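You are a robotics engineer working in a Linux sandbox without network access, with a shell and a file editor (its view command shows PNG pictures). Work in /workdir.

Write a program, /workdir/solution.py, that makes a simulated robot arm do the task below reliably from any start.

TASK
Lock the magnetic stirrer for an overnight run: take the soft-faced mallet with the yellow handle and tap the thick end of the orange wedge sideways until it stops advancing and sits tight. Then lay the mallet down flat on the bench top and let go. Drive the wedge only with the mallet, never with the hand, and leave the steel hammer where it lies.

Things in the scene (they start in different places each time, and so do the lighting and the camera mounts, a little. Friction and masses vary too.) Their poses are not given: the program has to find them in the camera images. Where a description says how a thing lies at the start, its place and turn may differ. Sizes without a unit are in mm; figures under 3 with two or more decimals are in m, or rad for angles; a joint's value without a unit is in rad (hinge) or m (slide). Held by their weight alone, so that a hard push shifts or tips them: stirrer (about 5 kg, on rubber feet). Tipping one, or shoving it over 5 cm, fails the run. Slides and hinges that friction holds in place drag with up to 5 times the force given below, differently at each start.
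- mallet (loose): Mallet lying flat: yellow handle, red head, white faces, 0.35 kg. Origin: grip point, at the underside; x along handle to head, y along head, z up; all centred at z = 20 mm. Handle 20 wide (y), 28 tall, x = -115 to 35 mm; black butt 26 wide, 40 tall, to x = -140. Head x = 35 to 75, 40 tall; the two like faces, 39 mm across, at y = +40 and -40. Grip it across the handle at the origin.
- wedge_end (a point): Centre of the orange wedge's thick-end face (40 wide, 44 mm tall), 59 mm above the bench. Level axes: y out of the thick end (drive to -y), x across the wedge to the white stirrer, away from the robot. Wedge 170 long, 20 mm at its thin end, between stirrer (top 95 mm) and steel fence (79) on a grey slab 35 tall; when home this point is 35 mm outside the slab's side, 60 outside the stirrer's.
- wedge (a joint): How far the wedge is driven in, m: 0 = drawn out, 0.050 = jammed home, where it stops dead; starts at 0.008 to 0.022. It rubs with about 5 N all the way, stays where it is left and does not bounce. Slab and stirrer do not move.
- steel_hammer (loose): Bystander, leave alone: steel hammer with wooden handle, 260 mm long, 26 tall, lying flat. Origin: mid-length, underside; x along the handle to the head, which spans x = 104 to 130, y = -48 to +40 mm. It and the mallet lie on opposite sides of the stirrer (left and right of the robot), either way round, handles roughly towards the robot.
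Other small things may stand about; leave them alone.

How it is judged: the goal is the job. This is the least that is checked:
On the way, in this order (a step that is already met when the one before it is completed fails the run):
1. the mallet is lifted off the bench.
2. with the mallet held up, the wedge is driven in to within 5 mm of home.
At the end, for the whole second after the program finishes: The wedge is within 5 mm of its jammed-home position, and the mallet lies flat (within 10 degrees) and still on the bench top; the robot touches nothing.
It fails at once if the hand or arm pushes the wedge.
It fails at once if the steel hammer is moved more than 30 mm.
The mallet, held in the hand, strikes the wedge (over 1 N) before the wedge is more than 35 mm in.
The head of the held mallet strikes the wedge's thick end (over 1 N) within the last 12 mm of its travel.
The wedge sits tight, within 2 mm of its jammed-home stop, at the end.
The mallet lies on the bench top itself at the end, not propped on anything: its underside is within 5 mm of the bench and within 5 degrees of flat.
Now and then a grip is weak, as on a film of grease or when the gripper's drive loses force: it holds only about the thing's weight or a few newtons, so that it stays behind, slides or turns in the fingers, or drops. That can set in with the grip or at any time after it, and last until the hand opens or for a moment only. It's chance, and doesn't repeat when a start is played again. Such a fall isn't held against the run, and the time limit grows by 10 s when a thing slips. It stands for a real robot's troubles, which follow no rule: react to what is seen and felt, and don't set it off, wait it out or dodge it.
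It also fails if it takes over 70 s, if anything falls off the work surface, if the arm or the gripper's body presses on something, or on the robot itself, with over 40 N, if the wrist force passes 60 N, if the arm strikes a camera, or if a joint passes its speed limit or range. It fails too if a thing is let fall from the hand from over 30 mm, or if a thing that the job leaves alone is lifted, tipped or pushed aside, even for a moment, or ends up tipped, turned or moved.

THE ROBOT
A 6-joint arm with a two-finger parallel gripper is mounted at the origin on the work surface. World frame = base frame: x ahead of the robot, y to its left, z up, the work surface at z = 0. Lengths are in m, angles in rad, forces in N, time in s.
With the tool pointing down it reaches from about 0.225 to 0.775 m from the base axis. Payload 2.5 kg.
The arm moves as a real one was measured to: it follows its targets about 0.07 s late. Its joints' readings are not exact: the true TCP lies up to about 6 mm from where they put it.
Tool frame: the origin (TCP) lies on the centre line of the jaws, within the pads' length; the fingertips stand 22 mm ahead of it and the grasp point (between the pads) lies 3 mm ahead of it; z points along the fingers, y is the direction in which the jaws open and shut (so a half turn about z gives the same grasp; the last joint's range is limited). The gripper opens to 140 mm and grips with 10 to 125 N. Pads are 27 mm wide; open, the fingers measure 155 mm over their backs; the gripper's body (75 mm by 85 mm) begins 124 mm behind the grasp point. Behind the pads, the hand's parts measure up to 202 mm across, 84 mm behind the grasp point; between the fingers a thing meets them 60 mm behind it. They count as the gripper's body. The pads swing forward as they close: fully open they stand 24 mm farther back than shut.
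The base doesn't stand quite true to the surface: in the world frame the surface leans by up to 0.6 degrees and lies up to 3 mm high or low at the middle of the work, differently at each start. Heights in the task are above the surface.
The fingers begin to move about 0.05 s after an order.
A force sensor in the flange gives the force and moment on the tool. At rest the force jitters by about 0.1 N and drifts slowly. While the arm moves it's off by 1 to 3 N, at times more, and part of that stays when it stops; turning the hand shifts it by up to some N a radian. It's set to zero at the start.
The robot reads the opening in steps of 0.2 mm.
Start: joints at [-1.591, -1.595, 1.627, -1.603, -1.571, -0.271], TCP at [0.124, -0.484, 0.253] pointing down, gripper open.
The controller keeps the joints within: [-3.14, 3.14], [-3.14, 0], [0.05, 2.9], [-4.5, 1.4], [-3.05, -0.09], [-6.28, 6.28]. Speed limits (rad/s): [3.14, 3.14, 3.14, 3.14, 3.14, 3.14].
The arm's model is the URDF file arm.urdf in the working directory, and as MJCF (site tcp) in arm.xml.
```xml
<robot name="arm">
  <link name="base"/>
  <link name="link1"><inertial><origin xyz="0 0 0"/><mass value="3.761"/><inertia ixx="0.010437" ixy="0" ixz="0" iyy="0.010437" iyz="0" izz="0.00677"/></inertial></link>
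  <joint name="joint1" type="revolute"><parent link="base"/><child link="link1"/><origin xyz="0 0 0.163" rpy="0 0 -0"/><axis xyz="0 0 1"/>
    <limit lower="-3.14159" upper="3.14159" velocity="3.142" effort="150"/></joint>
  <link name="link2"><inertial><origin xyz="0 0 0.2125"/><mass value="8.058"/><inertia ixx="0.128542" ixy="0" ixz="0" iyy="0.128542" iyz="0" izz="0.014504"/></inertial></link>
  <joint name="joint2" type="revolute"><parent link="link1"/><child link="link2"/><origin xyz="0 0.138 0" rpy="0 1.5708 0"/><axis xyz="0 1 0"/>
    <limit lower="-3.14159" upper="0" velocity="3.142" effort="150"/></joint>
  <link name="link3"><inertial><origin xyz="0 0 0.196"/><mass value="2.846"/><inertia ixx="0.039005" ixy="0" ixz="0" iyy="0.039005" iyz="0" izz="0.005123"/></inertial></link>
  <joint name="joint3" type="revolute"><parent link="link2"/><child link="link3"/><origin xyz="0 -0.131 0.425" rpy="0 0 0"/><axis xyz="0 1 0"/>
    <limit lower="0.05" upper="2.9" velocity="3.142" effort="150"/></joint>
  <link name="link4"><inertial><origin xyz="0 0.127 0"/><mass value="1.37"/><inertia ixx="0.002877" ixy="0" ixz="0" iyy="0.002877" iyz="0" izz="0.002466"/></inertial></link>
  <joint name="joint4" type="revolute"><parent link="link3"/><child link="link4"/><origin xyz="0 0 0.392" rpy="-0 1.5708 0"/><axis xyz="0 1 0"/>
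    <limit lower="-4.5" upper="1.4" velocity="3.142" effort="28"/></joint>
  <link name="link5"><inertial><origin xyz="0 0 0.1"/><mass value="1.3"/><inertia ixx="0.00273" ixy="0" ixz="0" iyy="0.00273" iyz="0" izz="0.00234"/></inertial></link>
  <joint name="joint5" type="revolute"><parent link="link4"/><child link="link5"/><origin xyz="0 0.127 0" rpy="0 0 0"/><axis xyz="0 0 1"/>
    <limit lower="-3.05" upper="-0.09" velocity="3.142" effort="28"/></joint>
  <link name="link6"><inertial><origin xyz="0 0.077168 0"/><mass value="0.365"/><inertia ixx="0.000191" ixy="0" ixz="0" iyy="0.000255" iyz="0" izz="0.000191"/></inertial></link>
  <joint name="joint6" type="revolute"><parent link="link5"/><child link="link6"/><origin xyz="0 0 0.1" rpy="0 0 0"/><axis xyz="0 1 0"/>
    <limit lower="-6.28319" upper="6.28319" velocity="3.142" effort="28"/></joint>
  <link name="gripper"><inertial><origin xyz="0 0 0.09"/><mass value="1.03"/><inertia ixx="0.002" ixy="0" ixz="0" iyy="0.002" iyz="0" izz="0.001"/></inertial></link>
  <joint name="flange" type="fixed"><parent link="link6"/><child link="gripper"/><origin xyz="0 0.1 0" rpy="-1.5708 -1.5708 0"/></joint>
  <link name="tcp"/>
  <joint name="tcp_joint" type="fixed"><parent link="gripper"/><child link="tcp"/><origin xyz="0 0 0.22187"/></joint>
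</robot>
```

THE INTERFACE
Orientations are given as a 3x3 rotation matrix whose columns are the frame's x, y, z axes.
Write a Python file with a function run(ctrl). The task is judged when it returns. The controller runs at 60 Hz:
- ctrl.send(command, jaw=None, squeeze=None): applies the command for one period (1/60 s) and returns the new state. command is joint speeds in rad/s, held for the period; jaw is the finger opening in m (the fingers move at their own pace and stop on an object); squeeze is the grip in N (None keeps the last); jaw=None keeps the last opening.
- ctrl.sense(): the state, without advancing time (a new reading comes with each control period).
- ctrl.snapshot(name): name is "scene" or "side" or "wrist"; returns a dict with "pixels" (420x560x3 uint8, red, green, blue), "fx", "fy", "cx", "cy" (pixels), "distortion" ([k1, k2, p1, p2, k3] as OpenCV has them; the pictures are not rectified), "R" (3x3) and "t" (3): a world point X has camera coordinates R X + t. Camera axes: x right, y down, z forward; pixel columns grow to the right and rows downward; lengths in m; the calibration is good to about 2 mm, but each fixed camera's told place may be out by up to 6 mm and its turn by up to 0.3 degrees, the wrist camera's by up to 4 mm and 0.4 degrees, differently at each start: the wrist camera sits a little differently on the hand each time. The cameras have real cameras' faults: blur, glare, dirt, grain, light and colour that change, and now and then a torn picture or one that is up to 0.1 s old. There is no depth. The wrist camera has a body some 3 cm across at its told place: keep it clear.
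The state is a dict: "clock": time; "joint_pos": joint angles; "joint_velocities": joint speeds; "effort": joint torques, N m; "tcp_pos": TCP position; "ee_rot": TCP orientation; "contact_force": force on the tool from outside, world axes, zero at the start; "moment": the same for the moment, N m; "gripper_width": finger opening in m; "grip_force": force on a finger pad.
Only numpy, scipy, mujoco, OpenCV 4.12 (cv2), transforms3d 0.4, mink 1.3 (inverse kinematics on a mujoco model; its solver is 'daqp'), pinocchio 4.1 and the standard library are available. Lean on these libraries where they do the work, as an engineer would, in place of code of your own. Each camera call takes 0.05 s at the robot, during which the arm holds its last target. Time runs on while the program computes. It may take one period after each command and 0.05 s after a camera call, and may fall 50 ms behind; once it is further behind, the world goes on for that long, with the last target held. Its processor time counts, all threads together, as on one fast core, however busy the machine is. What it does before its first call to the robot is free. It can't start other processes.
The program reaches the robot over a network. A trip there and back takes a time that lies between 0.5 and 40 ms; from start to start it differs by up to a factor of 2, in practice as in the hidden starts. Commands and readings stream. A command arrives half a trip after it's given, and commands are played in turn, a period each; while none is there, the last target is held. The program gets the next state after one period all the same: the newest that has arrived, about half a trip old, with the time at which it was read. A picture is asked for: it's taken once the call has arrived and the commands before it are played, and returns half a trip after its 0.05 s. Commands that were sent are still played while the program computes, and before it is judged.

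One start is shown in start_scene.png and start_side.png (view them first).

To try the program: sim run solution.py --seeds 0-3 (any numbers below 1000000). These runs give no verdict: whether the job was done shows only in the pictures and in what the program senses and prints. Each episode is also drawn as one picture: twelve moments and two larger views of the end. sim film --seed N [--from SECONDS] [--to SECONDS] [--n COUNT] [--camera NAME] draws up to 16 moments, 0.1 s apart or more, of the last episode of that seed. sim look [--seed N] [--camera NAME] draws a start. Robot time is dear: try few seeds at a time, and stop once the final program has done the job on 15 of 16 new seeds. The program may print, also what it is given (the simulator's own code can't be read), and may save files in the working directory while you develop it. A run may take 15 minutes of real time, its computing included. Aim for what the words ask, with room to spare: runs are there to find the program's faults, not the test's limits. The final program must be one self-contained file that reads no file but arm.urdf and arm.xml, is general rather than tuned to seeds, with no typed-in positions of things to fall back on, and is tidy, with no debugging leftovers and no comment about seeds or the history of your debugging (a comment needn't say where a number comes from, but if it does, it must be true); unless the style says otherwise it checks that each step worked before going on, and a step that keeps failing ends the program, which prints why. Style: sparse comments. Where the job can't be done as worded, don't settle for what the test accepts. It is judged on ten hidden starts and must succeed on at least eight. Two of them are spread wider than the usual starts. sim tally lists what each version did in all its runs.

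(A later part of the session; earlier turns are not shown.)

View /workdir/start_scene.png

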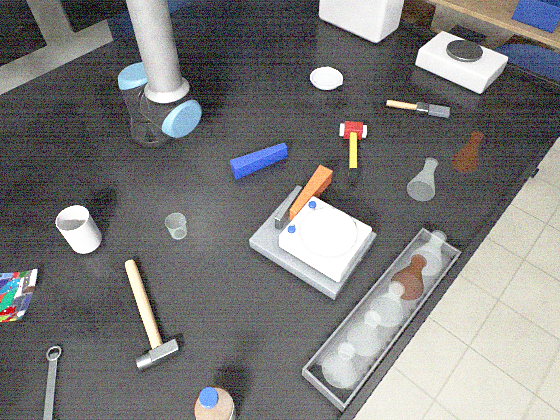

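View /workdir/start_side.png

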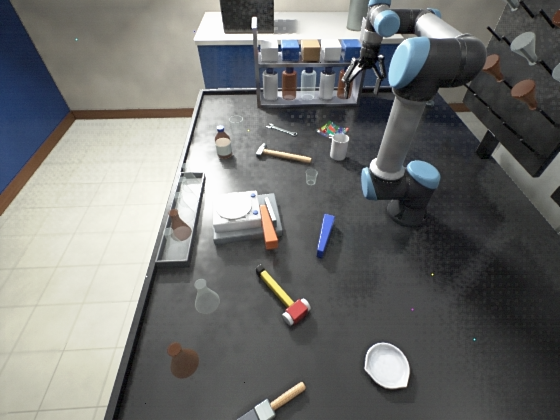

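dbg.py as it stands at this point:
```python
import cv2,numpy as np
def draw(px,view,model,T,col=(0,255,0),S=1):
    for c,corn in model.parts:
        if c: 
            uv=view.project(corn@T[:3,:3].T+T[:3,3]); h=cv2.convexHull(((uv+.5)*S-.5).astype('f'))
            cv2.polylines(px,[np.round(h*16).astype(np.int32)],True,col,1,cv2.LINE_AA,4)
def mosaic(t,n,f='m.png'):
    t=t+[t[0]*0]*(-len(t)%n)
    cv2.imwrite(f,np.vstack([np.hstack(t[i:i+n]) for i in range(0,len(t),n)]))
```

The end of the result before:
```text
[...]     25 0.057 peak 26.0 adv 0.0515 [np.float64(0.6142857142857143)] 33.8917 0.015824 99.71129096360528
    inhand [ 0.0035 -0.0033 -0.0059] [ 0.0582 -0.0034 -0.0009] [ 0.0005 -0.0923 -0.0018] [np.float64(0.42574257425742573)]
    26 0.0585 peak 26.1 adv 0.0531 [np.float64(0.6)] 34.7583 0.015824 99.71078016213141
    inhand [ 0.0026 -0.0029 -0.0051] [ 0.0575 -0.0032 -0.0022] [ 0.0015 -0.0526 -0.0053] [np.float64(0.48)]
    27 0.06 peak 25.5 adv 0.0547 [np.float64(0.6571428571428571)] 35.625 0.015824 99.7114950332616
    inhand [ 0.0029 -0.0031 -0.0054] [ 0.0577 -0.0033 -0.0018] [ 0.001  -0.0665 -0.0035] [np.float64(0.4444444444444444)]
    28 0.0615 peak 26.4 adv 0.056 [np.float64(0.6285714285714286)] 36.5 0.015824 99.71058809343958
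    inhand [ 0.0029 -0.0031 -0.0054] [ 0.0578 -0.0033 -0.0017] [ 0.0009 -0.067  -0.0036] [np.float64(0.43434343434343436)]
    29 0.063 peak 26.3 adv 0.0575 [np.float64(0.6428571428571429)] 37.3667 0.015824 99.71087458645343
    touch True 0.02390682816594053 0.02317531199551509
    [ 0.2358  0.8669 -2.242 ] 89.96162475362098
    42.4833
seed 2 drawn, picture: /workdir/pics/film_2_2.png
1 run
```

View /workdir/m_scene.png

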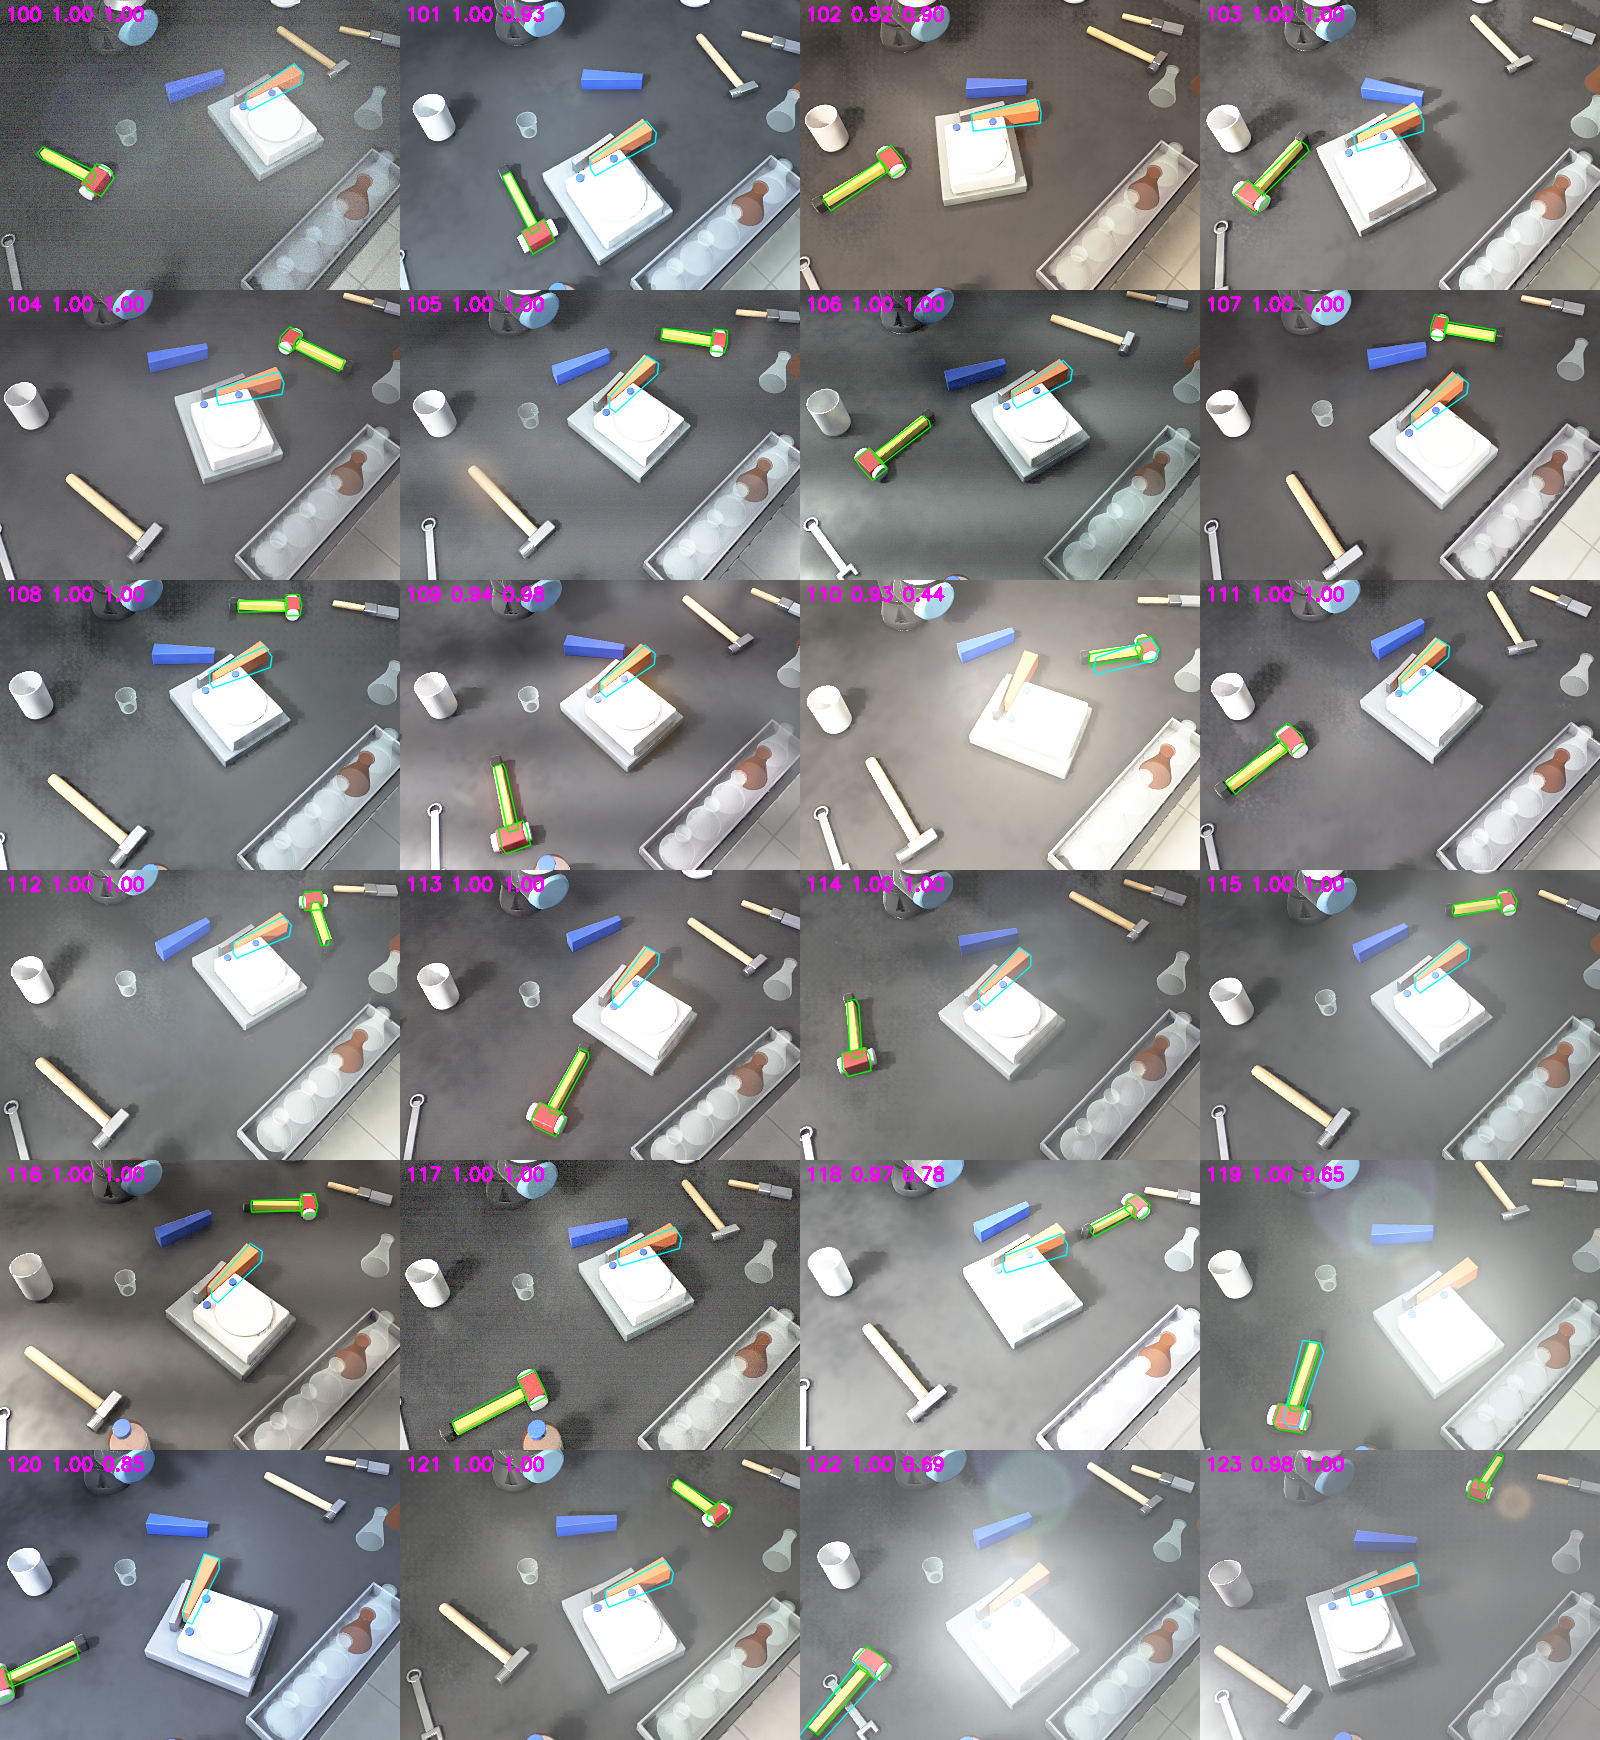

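```bash
cd /workdir; cat > t3.py <<'E'
import pickle,glob,numpy as np,cv2
from dbg import *
S,I=pickle.load(open(sorted(glob.glob('d/log*'))[-1],'rb'))
print(len(I))
mosaic([I[i][1]['pixels'][:,:,::-1] for i in (4,5,7,8,21,38)],3)
np.set_printoptions(precision=2,suppress=True,linewidth=200)
d=-np.array([np.sin(.29),np.cos(.29),0])
for a,b in((13.2,13.8),(22.8,23.3),(26.3,26.8),(5.3,6.2),(39.5,41.8)):
    print()
    for c,k,s in S:
        if a<s['clock']<b and (a>6 and a<39 or int(s['clock']*60)%4==0): print(round(s['clock'],3),round(1000*s['tcp_pos']@d,2),round(1000*s['tcp_pos'][2],2),round(s['contact_force']@d,1),s['contact_force'],s['moment'],round(s['grip_force'],1),s['gripper_width'])
E
python t3.py; python -c "import matplotlib"
```

View /workdir/m.png

```text
39

13.217 -360.21 73.57 -1.4 [ 0.43  1.33 -3.61] [-0.04 -0.55 -0.03] 98.6 0.015824
13.233 -359.97 73.58 -2.3 [ 0.35  2.26 -3.45] [ 0.06 -0.57 -0.07] 98.6 0.015824
13.25 -359.5 73.56 -3.2 [ 0.44  3.2  -2.64] [ 0.13 -0.58 -0.06] 98.6 0.015824
13.267 -358.77 73.51 -3.7 [ 0.48  3.73 -3.34] [ 0.15 -0.56 -0.08] 98.6 0.015824
13.283 -357.73 73.53 -4.0 [ 1.01  3.84 -3.28] [ 0.13 -0.58 -0.07] 98.6 0.015824
13.3 -356.38 73.55 -3.4 [ 0.22  3.45 -3.02] [ 0.1  -0.58 -0.06] 98.6 0.015824
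13.317 -354.8 73.5 -3.3 [ 1.01  3.15 -3.36] [ 0.04 -0.55 -0.04] 98.6 0.015824
13.333 -353.03 73.51 -2.2 [ 0.42  2.21 -3.79] [-0.03 -0.52 -0.03] 98.6 0.015824
13.35 -351.13 73.51 -1.8 [ 0.4   1.71 -4.31] [-0.13 -0.5  -0.02] 98.6 0.015824
13.367 -349.19 73.5 -1.4 [ 0.16  1.4  -3.47] [-0.22 -0.48 -0.  ] 98.6 0.015824
13.383 -347.6 73.53 -15.4 [-1.86 16.61 -1.57] [ 5.03 -0.02 -0.24] 99.0 0.015824
13.4 -346.46 73.61 -14.3 [ 2.35 14.27 -2.97] [ 4.1  -1.27 -0.18] 98.9 0.015824
13.417 -345.28 73.69 -12.0 [ 1.2  12.21 -4.04] [ 3.67 -1.03 -0.14] 98.7 0.015824
13.433 -344.18 73.72 -12.1 [ 1.17 12.32 -4.67] [ 3.59 -1.09 -0.13] 98.6 0.015824
13.45 -343.31 73.74 -11.7 [ 0.98 11.97 -4.53] [ 3.51 -1.12 -0.11] 98.6 0.015824
13.467 -342.69 73.76 -12.3 [ 1.54 12.36 -4.67] [ 3.53 -1.16 -0.12] 98.6 0.015824
13.483 -342.31 73.8 -12.6 [ 1.82 12.61 -4.44] [ 3.58 -1.23 -0.14] 98.6 0.015824
13.5 -342.09 73.78 -12.9 [ 2.17 12.79 -4.34] [ 3.58 -1.26 -0.13] 98.6 0.015824
13.517 -342.05 73.78 -12.6 [ 1.91 12.55 -4.38] [ 3.53 -1.24 -0.11] 98.6 0.015824
13.533 -342.2 73.8 -11.6 [ 1.64 11.57 -4.57] [ 3.08 -1.23 -0.09] 98.6 0.015824
13.55 -342.41 73.77 -8.7 [ 1.27  8.72 -4.64] [ 2.24 -1.07 -0.02] 98.6 0.015824
13.567 -342.71 73.73 -5.3 [ 0.51  5.36 -4.54] [ 1.13 -0.87  0.04] 98.6 0.015824
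13.583 -343.1 73.71 -0.6 [ 0.1   0.6  -4.19] [-0.12 -0.58  0.03] 98.7 0.015824
13.6 -343.7 73.67 0.9 [-0.44 -0.83 -3.52] [-0.53 -0.45  0.06] 98.8 0.015824
13.617 -344.55 73.63 0.2 [ 0.31 -0.32 -3.19] [-0.44 -0.42  0.05] 98.8 0.015824
13.633 -345.68 73.63 -0.2 [ 0.46  0.08 -2.9 ] [-0.33 -0.48  0.02] 98.8 0.015824
13.65 -346.93 73.64 -0.8 [ 0.53  0.66 -3.09] [-0.22 -0.48  0.01] 98.8 0.015824
13.667 -348.26 73.64 -0.7 [ 0.43  0.56 -3.29] [-0.16 -0.49 -0.01] 98.8 0.015824
13.683 -349.54 73.63 -1.4 [ 0.49  1.31 -3.39] [-0.1  -0.52 -0.02] 98.8 0.015824
13.7 -350.78 73.63 -0.7 [-0.07  0.79 -3.57] [-0.02 -0.55 -0.05] 98.8 0.015824
13.717 -351.83 73.61 -1.4 [-0.02  1.48 -3.52] [ 0.03 -0.56 -0.04] 98.8 0.015824
13.733 -352.72 73.6 -2.1 [ 0.2   2.16 -3.48] [ 0.06 -0.57 -0.06] 98.8 0.015824
13.75 -353.4 73.61 -2.2 [ 0.51  2.16 -3.58] [ 0.07 -0.55 -0.06] 98.8 0.015824
13.767 -353.84 73.58 -2.1 [ 0.71  1.95 -3.98] [ 0.03 -0.55 -0.04] 98.8 0.015824
13.783 -354.14 73.57 -1.6 [ 0.66  1.43 -3.62] [-0.05 -0.53 -0.03] 98.8 0.015824

22.817 -333.63 73.56 -2.6 [ 0.52  2.57 -2.86] [ 0.09 -0.56 -0.05] 98.9 0.015824
22.833 -332.82 73.54 -2.3 [-0.7   2.65 -3.81] [ 0.07 -0.55 -0.06] 98.9 0.015824
22.85 -331.79 73.53 -2.5 [ 0.13  2.52 -3.98] [ 0.04 -0.56 -0.05] 98.9 0.015824
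22.867 -330.55 73.53 -2.2 [ 0.63  2.14 -3.08] [-0.03 -0.54 -0.03] 98.9 0.015824
22.883 -329.2 73.55 -1.7 [ 0.04  1.71 -3.21] [-0.07 -0.53 -0.04] 98.9 0.015824
22.9 -327.73 73.56 -1.4 [-0.08  1.53 -2.91] [-0.14 -0.5  -0.03] 98.9 0.015824
22.917 -326.22 73.53 -1.2 [ 0.08  1.26 -2.98] [-0.21 -0.5  -0.  ] 98.9 0.015824
22.933 -324.77 73.52 -0.4 [-0.02  0.4  -3.28] [-0.27 -0.46  0.02] 98.9 0.015824
22.95 -323.47 73.53 -6.8 [-1.07  7.43 -2.17] [ 2.09  0.08 -0.03] 99.0 0.015824
22.967 -322.72 73.58 -15.5 [-0.45 16.29 -2.09] [ 4.79 -0.64 -0.22] 99.3 0.015824
22.983 -322.43 73.69 -19.2 [ 2.13 19.36 -2.47] [ 5.75 -1.27 -0.31] 99.4 0.015824
23.0 -322.25 73.81 -20.8 [ 2.51 20.92 -2.65] [ 6.33 -1.48 -0.35] 99.4 0.015824
23.017 -322.17 73.92 -22.3 [ 3.6  22.23 -3.  ] [ 6.6  -1.7  -0.37] 99.4 0.015824
23.033 -322.11 73.96 -22.6 [ 4.14 22.36 -3.62] [ 6.7  -1.85 -0.34] 99.4 0.015824
23.05 -322.1 73.97 -22.6 [ 3.93 22.37 -3.68] [ 6.66 -1.93 -0.37] 99.4 0.015824
23.067 -322.13 74.0 -21.7 [ 4.04 21.46 -3.98] [ 6.38 -1.9  -0.33] 99.4 0.015824
23.083 -322.31 73.96 -19.8 [ 3.93 19.52 -4.49] [ 5.77 -1.83 -0.28] 99.4 0.015824
23.1 -322.53 73.94 -17.2 [ 3.54 16.92 -4.43] [ 4.97 -1.78 -0.22] 99.2 0.015824
23.117 -322.83 73.92 -12.8 [ 2.74 12.52 -4.42] [ 3.69 -1.6  -0.14] 99.1 0.015824
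23.133 -323.2 73.87 -7.8 [ 1.79  7.56 -4.09] [ 2.1  -1.27 -0.02] 99.0 0.015824
23.15 -323.65 73.81 -2.4 [ 1.02  2.17 -3.75] [ 0.41 -0.97  0.07] 99.1 0.015824
23.167 -324.24 73.72 1.2 [-0.67 -1.01 -3.42] [-0.63 -0.37  0.04] 99.3 0.015824
23.183 -325.06 73.68 -0.1 [ 0.56 -0.08 -3.22] [-0.43 -0.47  0.04] 99.2 0.015824
23.2 -326.15 73.67 -0.5 [ 0.04  0.5  -3.15] [-0.29 -0.47 -0.  ] 99.2 0.015824
23.217 -327.39 73.63 -1.2 [ 0.47  1.12 -3.32] [-0.2  -0.5  -0.01] 99.2 0.015824
23.233 -328.64 73.63 -1.6 [ 0.71  1.5  -2.94] [-0.1  -0.52 -0.02] 99.3 0.015824
23.25 -329.84 73.64 -1.9 [ 0.51  1.78 -3.24] [-0.04 -0.53 -0.04] 99.3 0.015824
23.267 -330.89 73.63 -1.9 [ 0.67  1.82 -3.27] [ 0.02 -0.55 -0.04] 99.3 0.015824
23.283 -331.75 73.62 -2.1 [-0.17  2.27 -2.84] [ 0.05 -0.57 -0.06] 99.3 0.015824

26.308 -326.82 73.54 -1.9 [-0.13  1.98 -4.1 ] [ 0.08 -0.54 -0.04] 99.7 0.015824
26.325 -325.77 73.54 -2.4 [-0.33  2.62 -2.98] [ 0.05 -0.56 -0.05] 99.7 0.015824
26.342 -324.57 73.53 -2.2 [ 0.43  2.2  -3.38] [-0.   -0.54 -0.03] 99.7 0.015824
26.358 -323.18 73.52 -2.3 [ 0.34  2.29 -3.52] [-0.08 -0.52 -0.04] 99.7 0.015824
26.375 -321.72 73.53 -1.4 [ 0.11  1.38 -3.35] [-0.13 -0.5  -0.01] 99.7 0.015824
26.392 -320.23 73.54 -1.2 [-0.38  1.37 -3.53] [-0.21 -0.49 -0.01] 99.7 0.015824
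26.408 -318.83 73.55 -8.5 [-1.31  9.26 -1.47] [ 2.68  0.12 -0.07] 99.8 0.015824
26.425 -317.99 73.6 -16.3 [-0.55 17.19 -1.46] [ 5.12 -0.34 -0.07] 100.1 0.015824
26.442 -317.5 73.65 -21.2 [ 1.62 21.66 -1.38] [ 6.61 -0.92 -0.14] 100.4 0.015824
26.458 -317.19 73.77 -24.8 [ 3.09 24.96 -2.61] [ 7.74 -1.4  -0.24] 100.5 0.01564
26.475 -316.98 73.91 -25.1 [ 3.7  25.04 -3.31] [ 7.63 -1.5  -0.27] 100.4 0.01564
26.492 -316.77 73.96 -22.9 [ 2.42 23.19 -3.51] [ 7.03 -1.39 -0.2 ] 100.3 0.01564
26.508 -316.48 73.96 -21.2 [ 2.37 21.43 -3.79] [ 6.5  -1.27 -0.14] 100.2 0.015824
26.525 -316.24 73.94 -19.9 [ 2.05 20.13 -3.57] [ 6.2  -1.19 -0.12] 100.2 0.015824
26.542 -316.12 73.92 -18.8 [ 1.64 19.18 -3.65] [ 6.05 -1.15 -0.08] 100.2 0.015824
26.558 -316.25 73.9 -18.0 [ 1.79 18.27 -3.37] [ 5.74 -1.17 -0.07] 100.2 0.015824
26.575 -316.49 73.9 -15.8 [ 1.84 15.89 -3.64] [ 4.99 -1.1  -0.04] 100.1 0.015824
26.592 -316.78 73.88 -12.4 [ 1.16 12.63 -3.37] [ 3.87 -1.   -0.01] 99.9 0.015824
26.608 -317.2 73.85 -8.6 [ 1.14  8.67 -3.76] [ 2.5  -0.87  0.02] 99.7 0.015824
26.625 -317.74 73.8 -3.5 [ 0.48  3.55 -3.62] [ 0.92 -0.7   0.02] 99.6 0.015824
26.642 -318.35 73.76 1.0 [-0.19 -0.96 -3.3 ] [-0.53 -0.39  0.02] 99.7 0.015824
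26.658 -319.14 73.7 -0.1 [ 0.18  0.07 -3.25] [-0.44 -0.48  0.02] 99.7 0.015824
26.675 -320.21 73.65 -0.4 [ 0.36  0.33 -3.31] [-0.31 -0.46  0.02] 99.7 0.015824
26.692 -321.4 73.65 -0.8 [ 0.26  0.72 -3.4 ] [-0.19 -0.51 -0.01] 99.7 0.015824
26.708 -322.64 73.64 -1.0 [ 0.22  0.99 -3.87] [-0.12 -0.53 -0.02] 99.7 0.015824
26.725 -323.85 73.62 -1.2 [-0.5   1.43 -3.73] [-0.04 -0.54 -0.02] 99.7 0.015824
26.742 -324.89 73.62 -1.4 [ 0.28  1.4  -3.24] [ 0.01 -0.56 -0.05] 99.7 0.015824
26.758 -325.77 73.62 -1.7 [ 0.53  1.62 -3.31] [ 0.07 -0.57 -0.05] 99.7 0.015824
26.775 -326.41 73.61 -2.4 [ 0.37  2.44 -2.82] [ 0.06 -0.56 -0.07] 99.7 0.015824
26.792 -326.86 73.58 -1.8 [ 0.09  1.8  -2.51] [ 0.02 -0.55 -0.04] 99.7 0.015824

5.342 141.47 30.19 -0.9 [-0.29  1.    0.61] [-0.03  0.01 -0.01] 0.0 0.055016
5.408 141.48 29.51 -1.4 [-0.38  1.59  0.89] [-0.04  0.02 -0.01] 0.0 0.055016
5.475 141.46 28.85 -0.9 [-0.    0.99  0.5 ] [-0.01  0.03 -0.  ] 0.0 0.055016
5.542 141.47 28.17 -0.9 [-0.7   1.12  0.54] [-0.02  0.02 -0.02] 0.0 0.055016
5.608 141.47 27.51 -1.1 [-0.06  1.14  0.41] [-0.02  0.02 -0.01] 0.0 0.055016
5.675 141.46 26.86 -0.9 [0.02 0.9  0.54] [-0.02  0.01 -0.  ] 0.0 0.055016
5.742 141.46 26.18 -1.0 [0.27 0.91 0.75] [-0.02  0.02  0.01] 0.0 0.055016
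5.808 141.46 25.52 -1.0 [-0.05  1.01  0.7 ] [-0.03  0.01  0.  ] 0.0 0.055016
5.875 141.46 24.84 -0.8 [-0.02  0.81  0.84] [-0.02  0.01 -0.  ] 0.0 0.055016
5.942 141.44 24.17 -1.3 [-0.34  1.42  0.7 ] [-0.03  0.01 -0.01] 0.0 0.055016
6.008 141.46 23.51 -1.2 [-0.13  1.33  0.62] [-0.03  0.03 -0.01] 0.0 0.055016
6.075 141.47 22.84 -1.2 [-0.06  1.23  0.74] [-0.02  0.02 -0.02] 0.0 0.055016
6.142 141.46 22.16 -1.1 [-0.01  1.19  0.38] [-0.02  0.02 -0.01] 0.0 0.055016

39.6 141.21 48.01 -1.1 [-0.66  1.32 -4.39] [ 0.02  0.05 -0.02] 99.7 0.015824
39.667 141.15 38.98 -0.3 [ 0.03  0.3  -5.18] [ 0.01  0.07 -0.01] 99.7 0.015824
39.683 141.17 37.57 -0.9 [ 0.03  0.96 -4.89] [ 0.01  0.07 -0.  ] 99.7 0.015824
39.8 141.24 34.55 -1.0 [-0.46  1.22 -2.89] [-0.    0.06 -0.  ] 99.7 0.015824
39.867 141.32 34.71 -1.3 [-0.35  1.51 -3.2 ] [ 0.03  0.05 -0.02] 99.7 0.015824
39.883 141.31 34.71 -1.6 [-0.09  1.72 -3.03] [ 0.03  0.04 -0.03] 99.7 0.015824
40.0 141.34 33.88 -0.8 [-0.35  0.9  -2.84] [ 0.02  0.07 -0.01] 99.7 0.015824
40.067 141.34 33.21 -0.9 [-0.42  1.03 -2.73] [0.01 0.07 0.  ] 99.7 0.015824
40.083 141.37 33.02 -1.0 [-0.34  1.09 -2.81] [ 0.01  0.04 -0.01] 99.7 0.015824
40.2 141.37 31.86 -0.2 [-0.11  0.29 -2.72] [ 0.02  0.06 -0.  ] 99.7 0.015824
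40.267 141.35 31.18 -0.6 [ 0.23  0.57 -2.56] [ 0.01  0.07 -0.  ] 99.7 0.015824
40.283 141.37 31.03 -0.9 [ 0.39  0.79 -2.89] [0.   0.07 0.  ] 99.7 0.015824
40.4 141.35 29.86 -1.2 [ 1.04  0.95 -3.17] [0.02 0.06 0.  ] 99.7 0.015824
40.467 141.34 29.18 -1.1 [-0.26  1.23 -3.07] [ 0.02  0.07 -0.  ] 99.7 0.015824
40.483 141.35 29.03 -0.7 [-0.84  1.   -2.69] [ 0.02  0.06 -0.01] 99.7 0.015824
40.6 141.34 27.85 -1.2 [-0.21  1.33 -3.04] [ 0.01  0.06 -0.01] 99.7 0.015824
40.667 141.34 27.18 -1.2 [ 0.06  1.28 -2.62] [ 0.01  0.07 -0.01] 99.7 0.015824
40.683 141.35 27.02 -1.4 [-0.04  1.45 -2.86] [ 0.01  0.06 -0.01] 99.7 0.015824
40.8 141.36 25.86 -1.7 [ 0.07  1.71 -2.89] [ 0.01  0.06 -0.01] 99.7 0.015824
40.867 141.34 25.19 -1.4 [ 0.12  1.43 -2.81] [ 0.01  0.06 -0.01] 99.7 0.015824
40.883 141.34 24.99 -1.4 [ 0.09  1.45 -2.91] [ 0.01  0.06 -0.02] 99.7 0.015824
41.0 141.39 23.96 -1.8 [-2.85  2.77  5.68] [0.62 0.84 0.01] 100.7 0.015824
41.067 141.48 23.95 -1.6 [-1.95  2.29  4.96] [0.62 0.66 0.04] 100.8 0.015824
41.083 141.42 23.97 -1.1 [ 0.68  0.9  -0.89] [ 0.02 -0.12  0.01] 90.2 0.016192
41.2 141.39 24.16 -0.8 [ 0.14  0.78 -2.54] [-0.01  0.   -0.01] 90.0 0.016192
41.267 141.38 24.12 -0.8 [ 0.41  0.73 -2.3 ] [-0.02 -0.01 -0.01] 90.0 0.016192
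41.283 141.36 24.12 -0.9 [ 0.42  0.8  -2.24] [-0.01  0.01 -0.02] 90.0 0.016192
41.4 141.41 24.13 -1.0 [ 0.33  0.94 -2.01] [-0.02  0.   -0.02] 90.0 0.016192
41.467 141.39 24.12 -1.0 [-0.08  1.12 -0.16] [-0.01  0.04 -0.02] 0.0 0.026128
41.483 141.41 24.2 -1.1 [ 0.58  0.97 -0.11] [-0.02  0.01  0.  ] 0.0 0.030176
41.6 141.46 24.34 -1.2 [0.33 1.15 0.08] [-0.01  0.02 -0.01] 0.0 0.054648
41.667 141.46 24.35 -0.9 [ 0.29  0.86 -0.03] [-0.01  0.03  0.01] 0.0 0.055016
41.683 141.47 24.38 -1.3 [0.32 1.21 0.14] [-0.01  0.01  0.  ] 0.0 0.055016
Traceback (most recent call last):
  File "<string>", line 1, in <module>
    import matplotlib
ModuleNotFoundError: No module named 'matplotlib'
```

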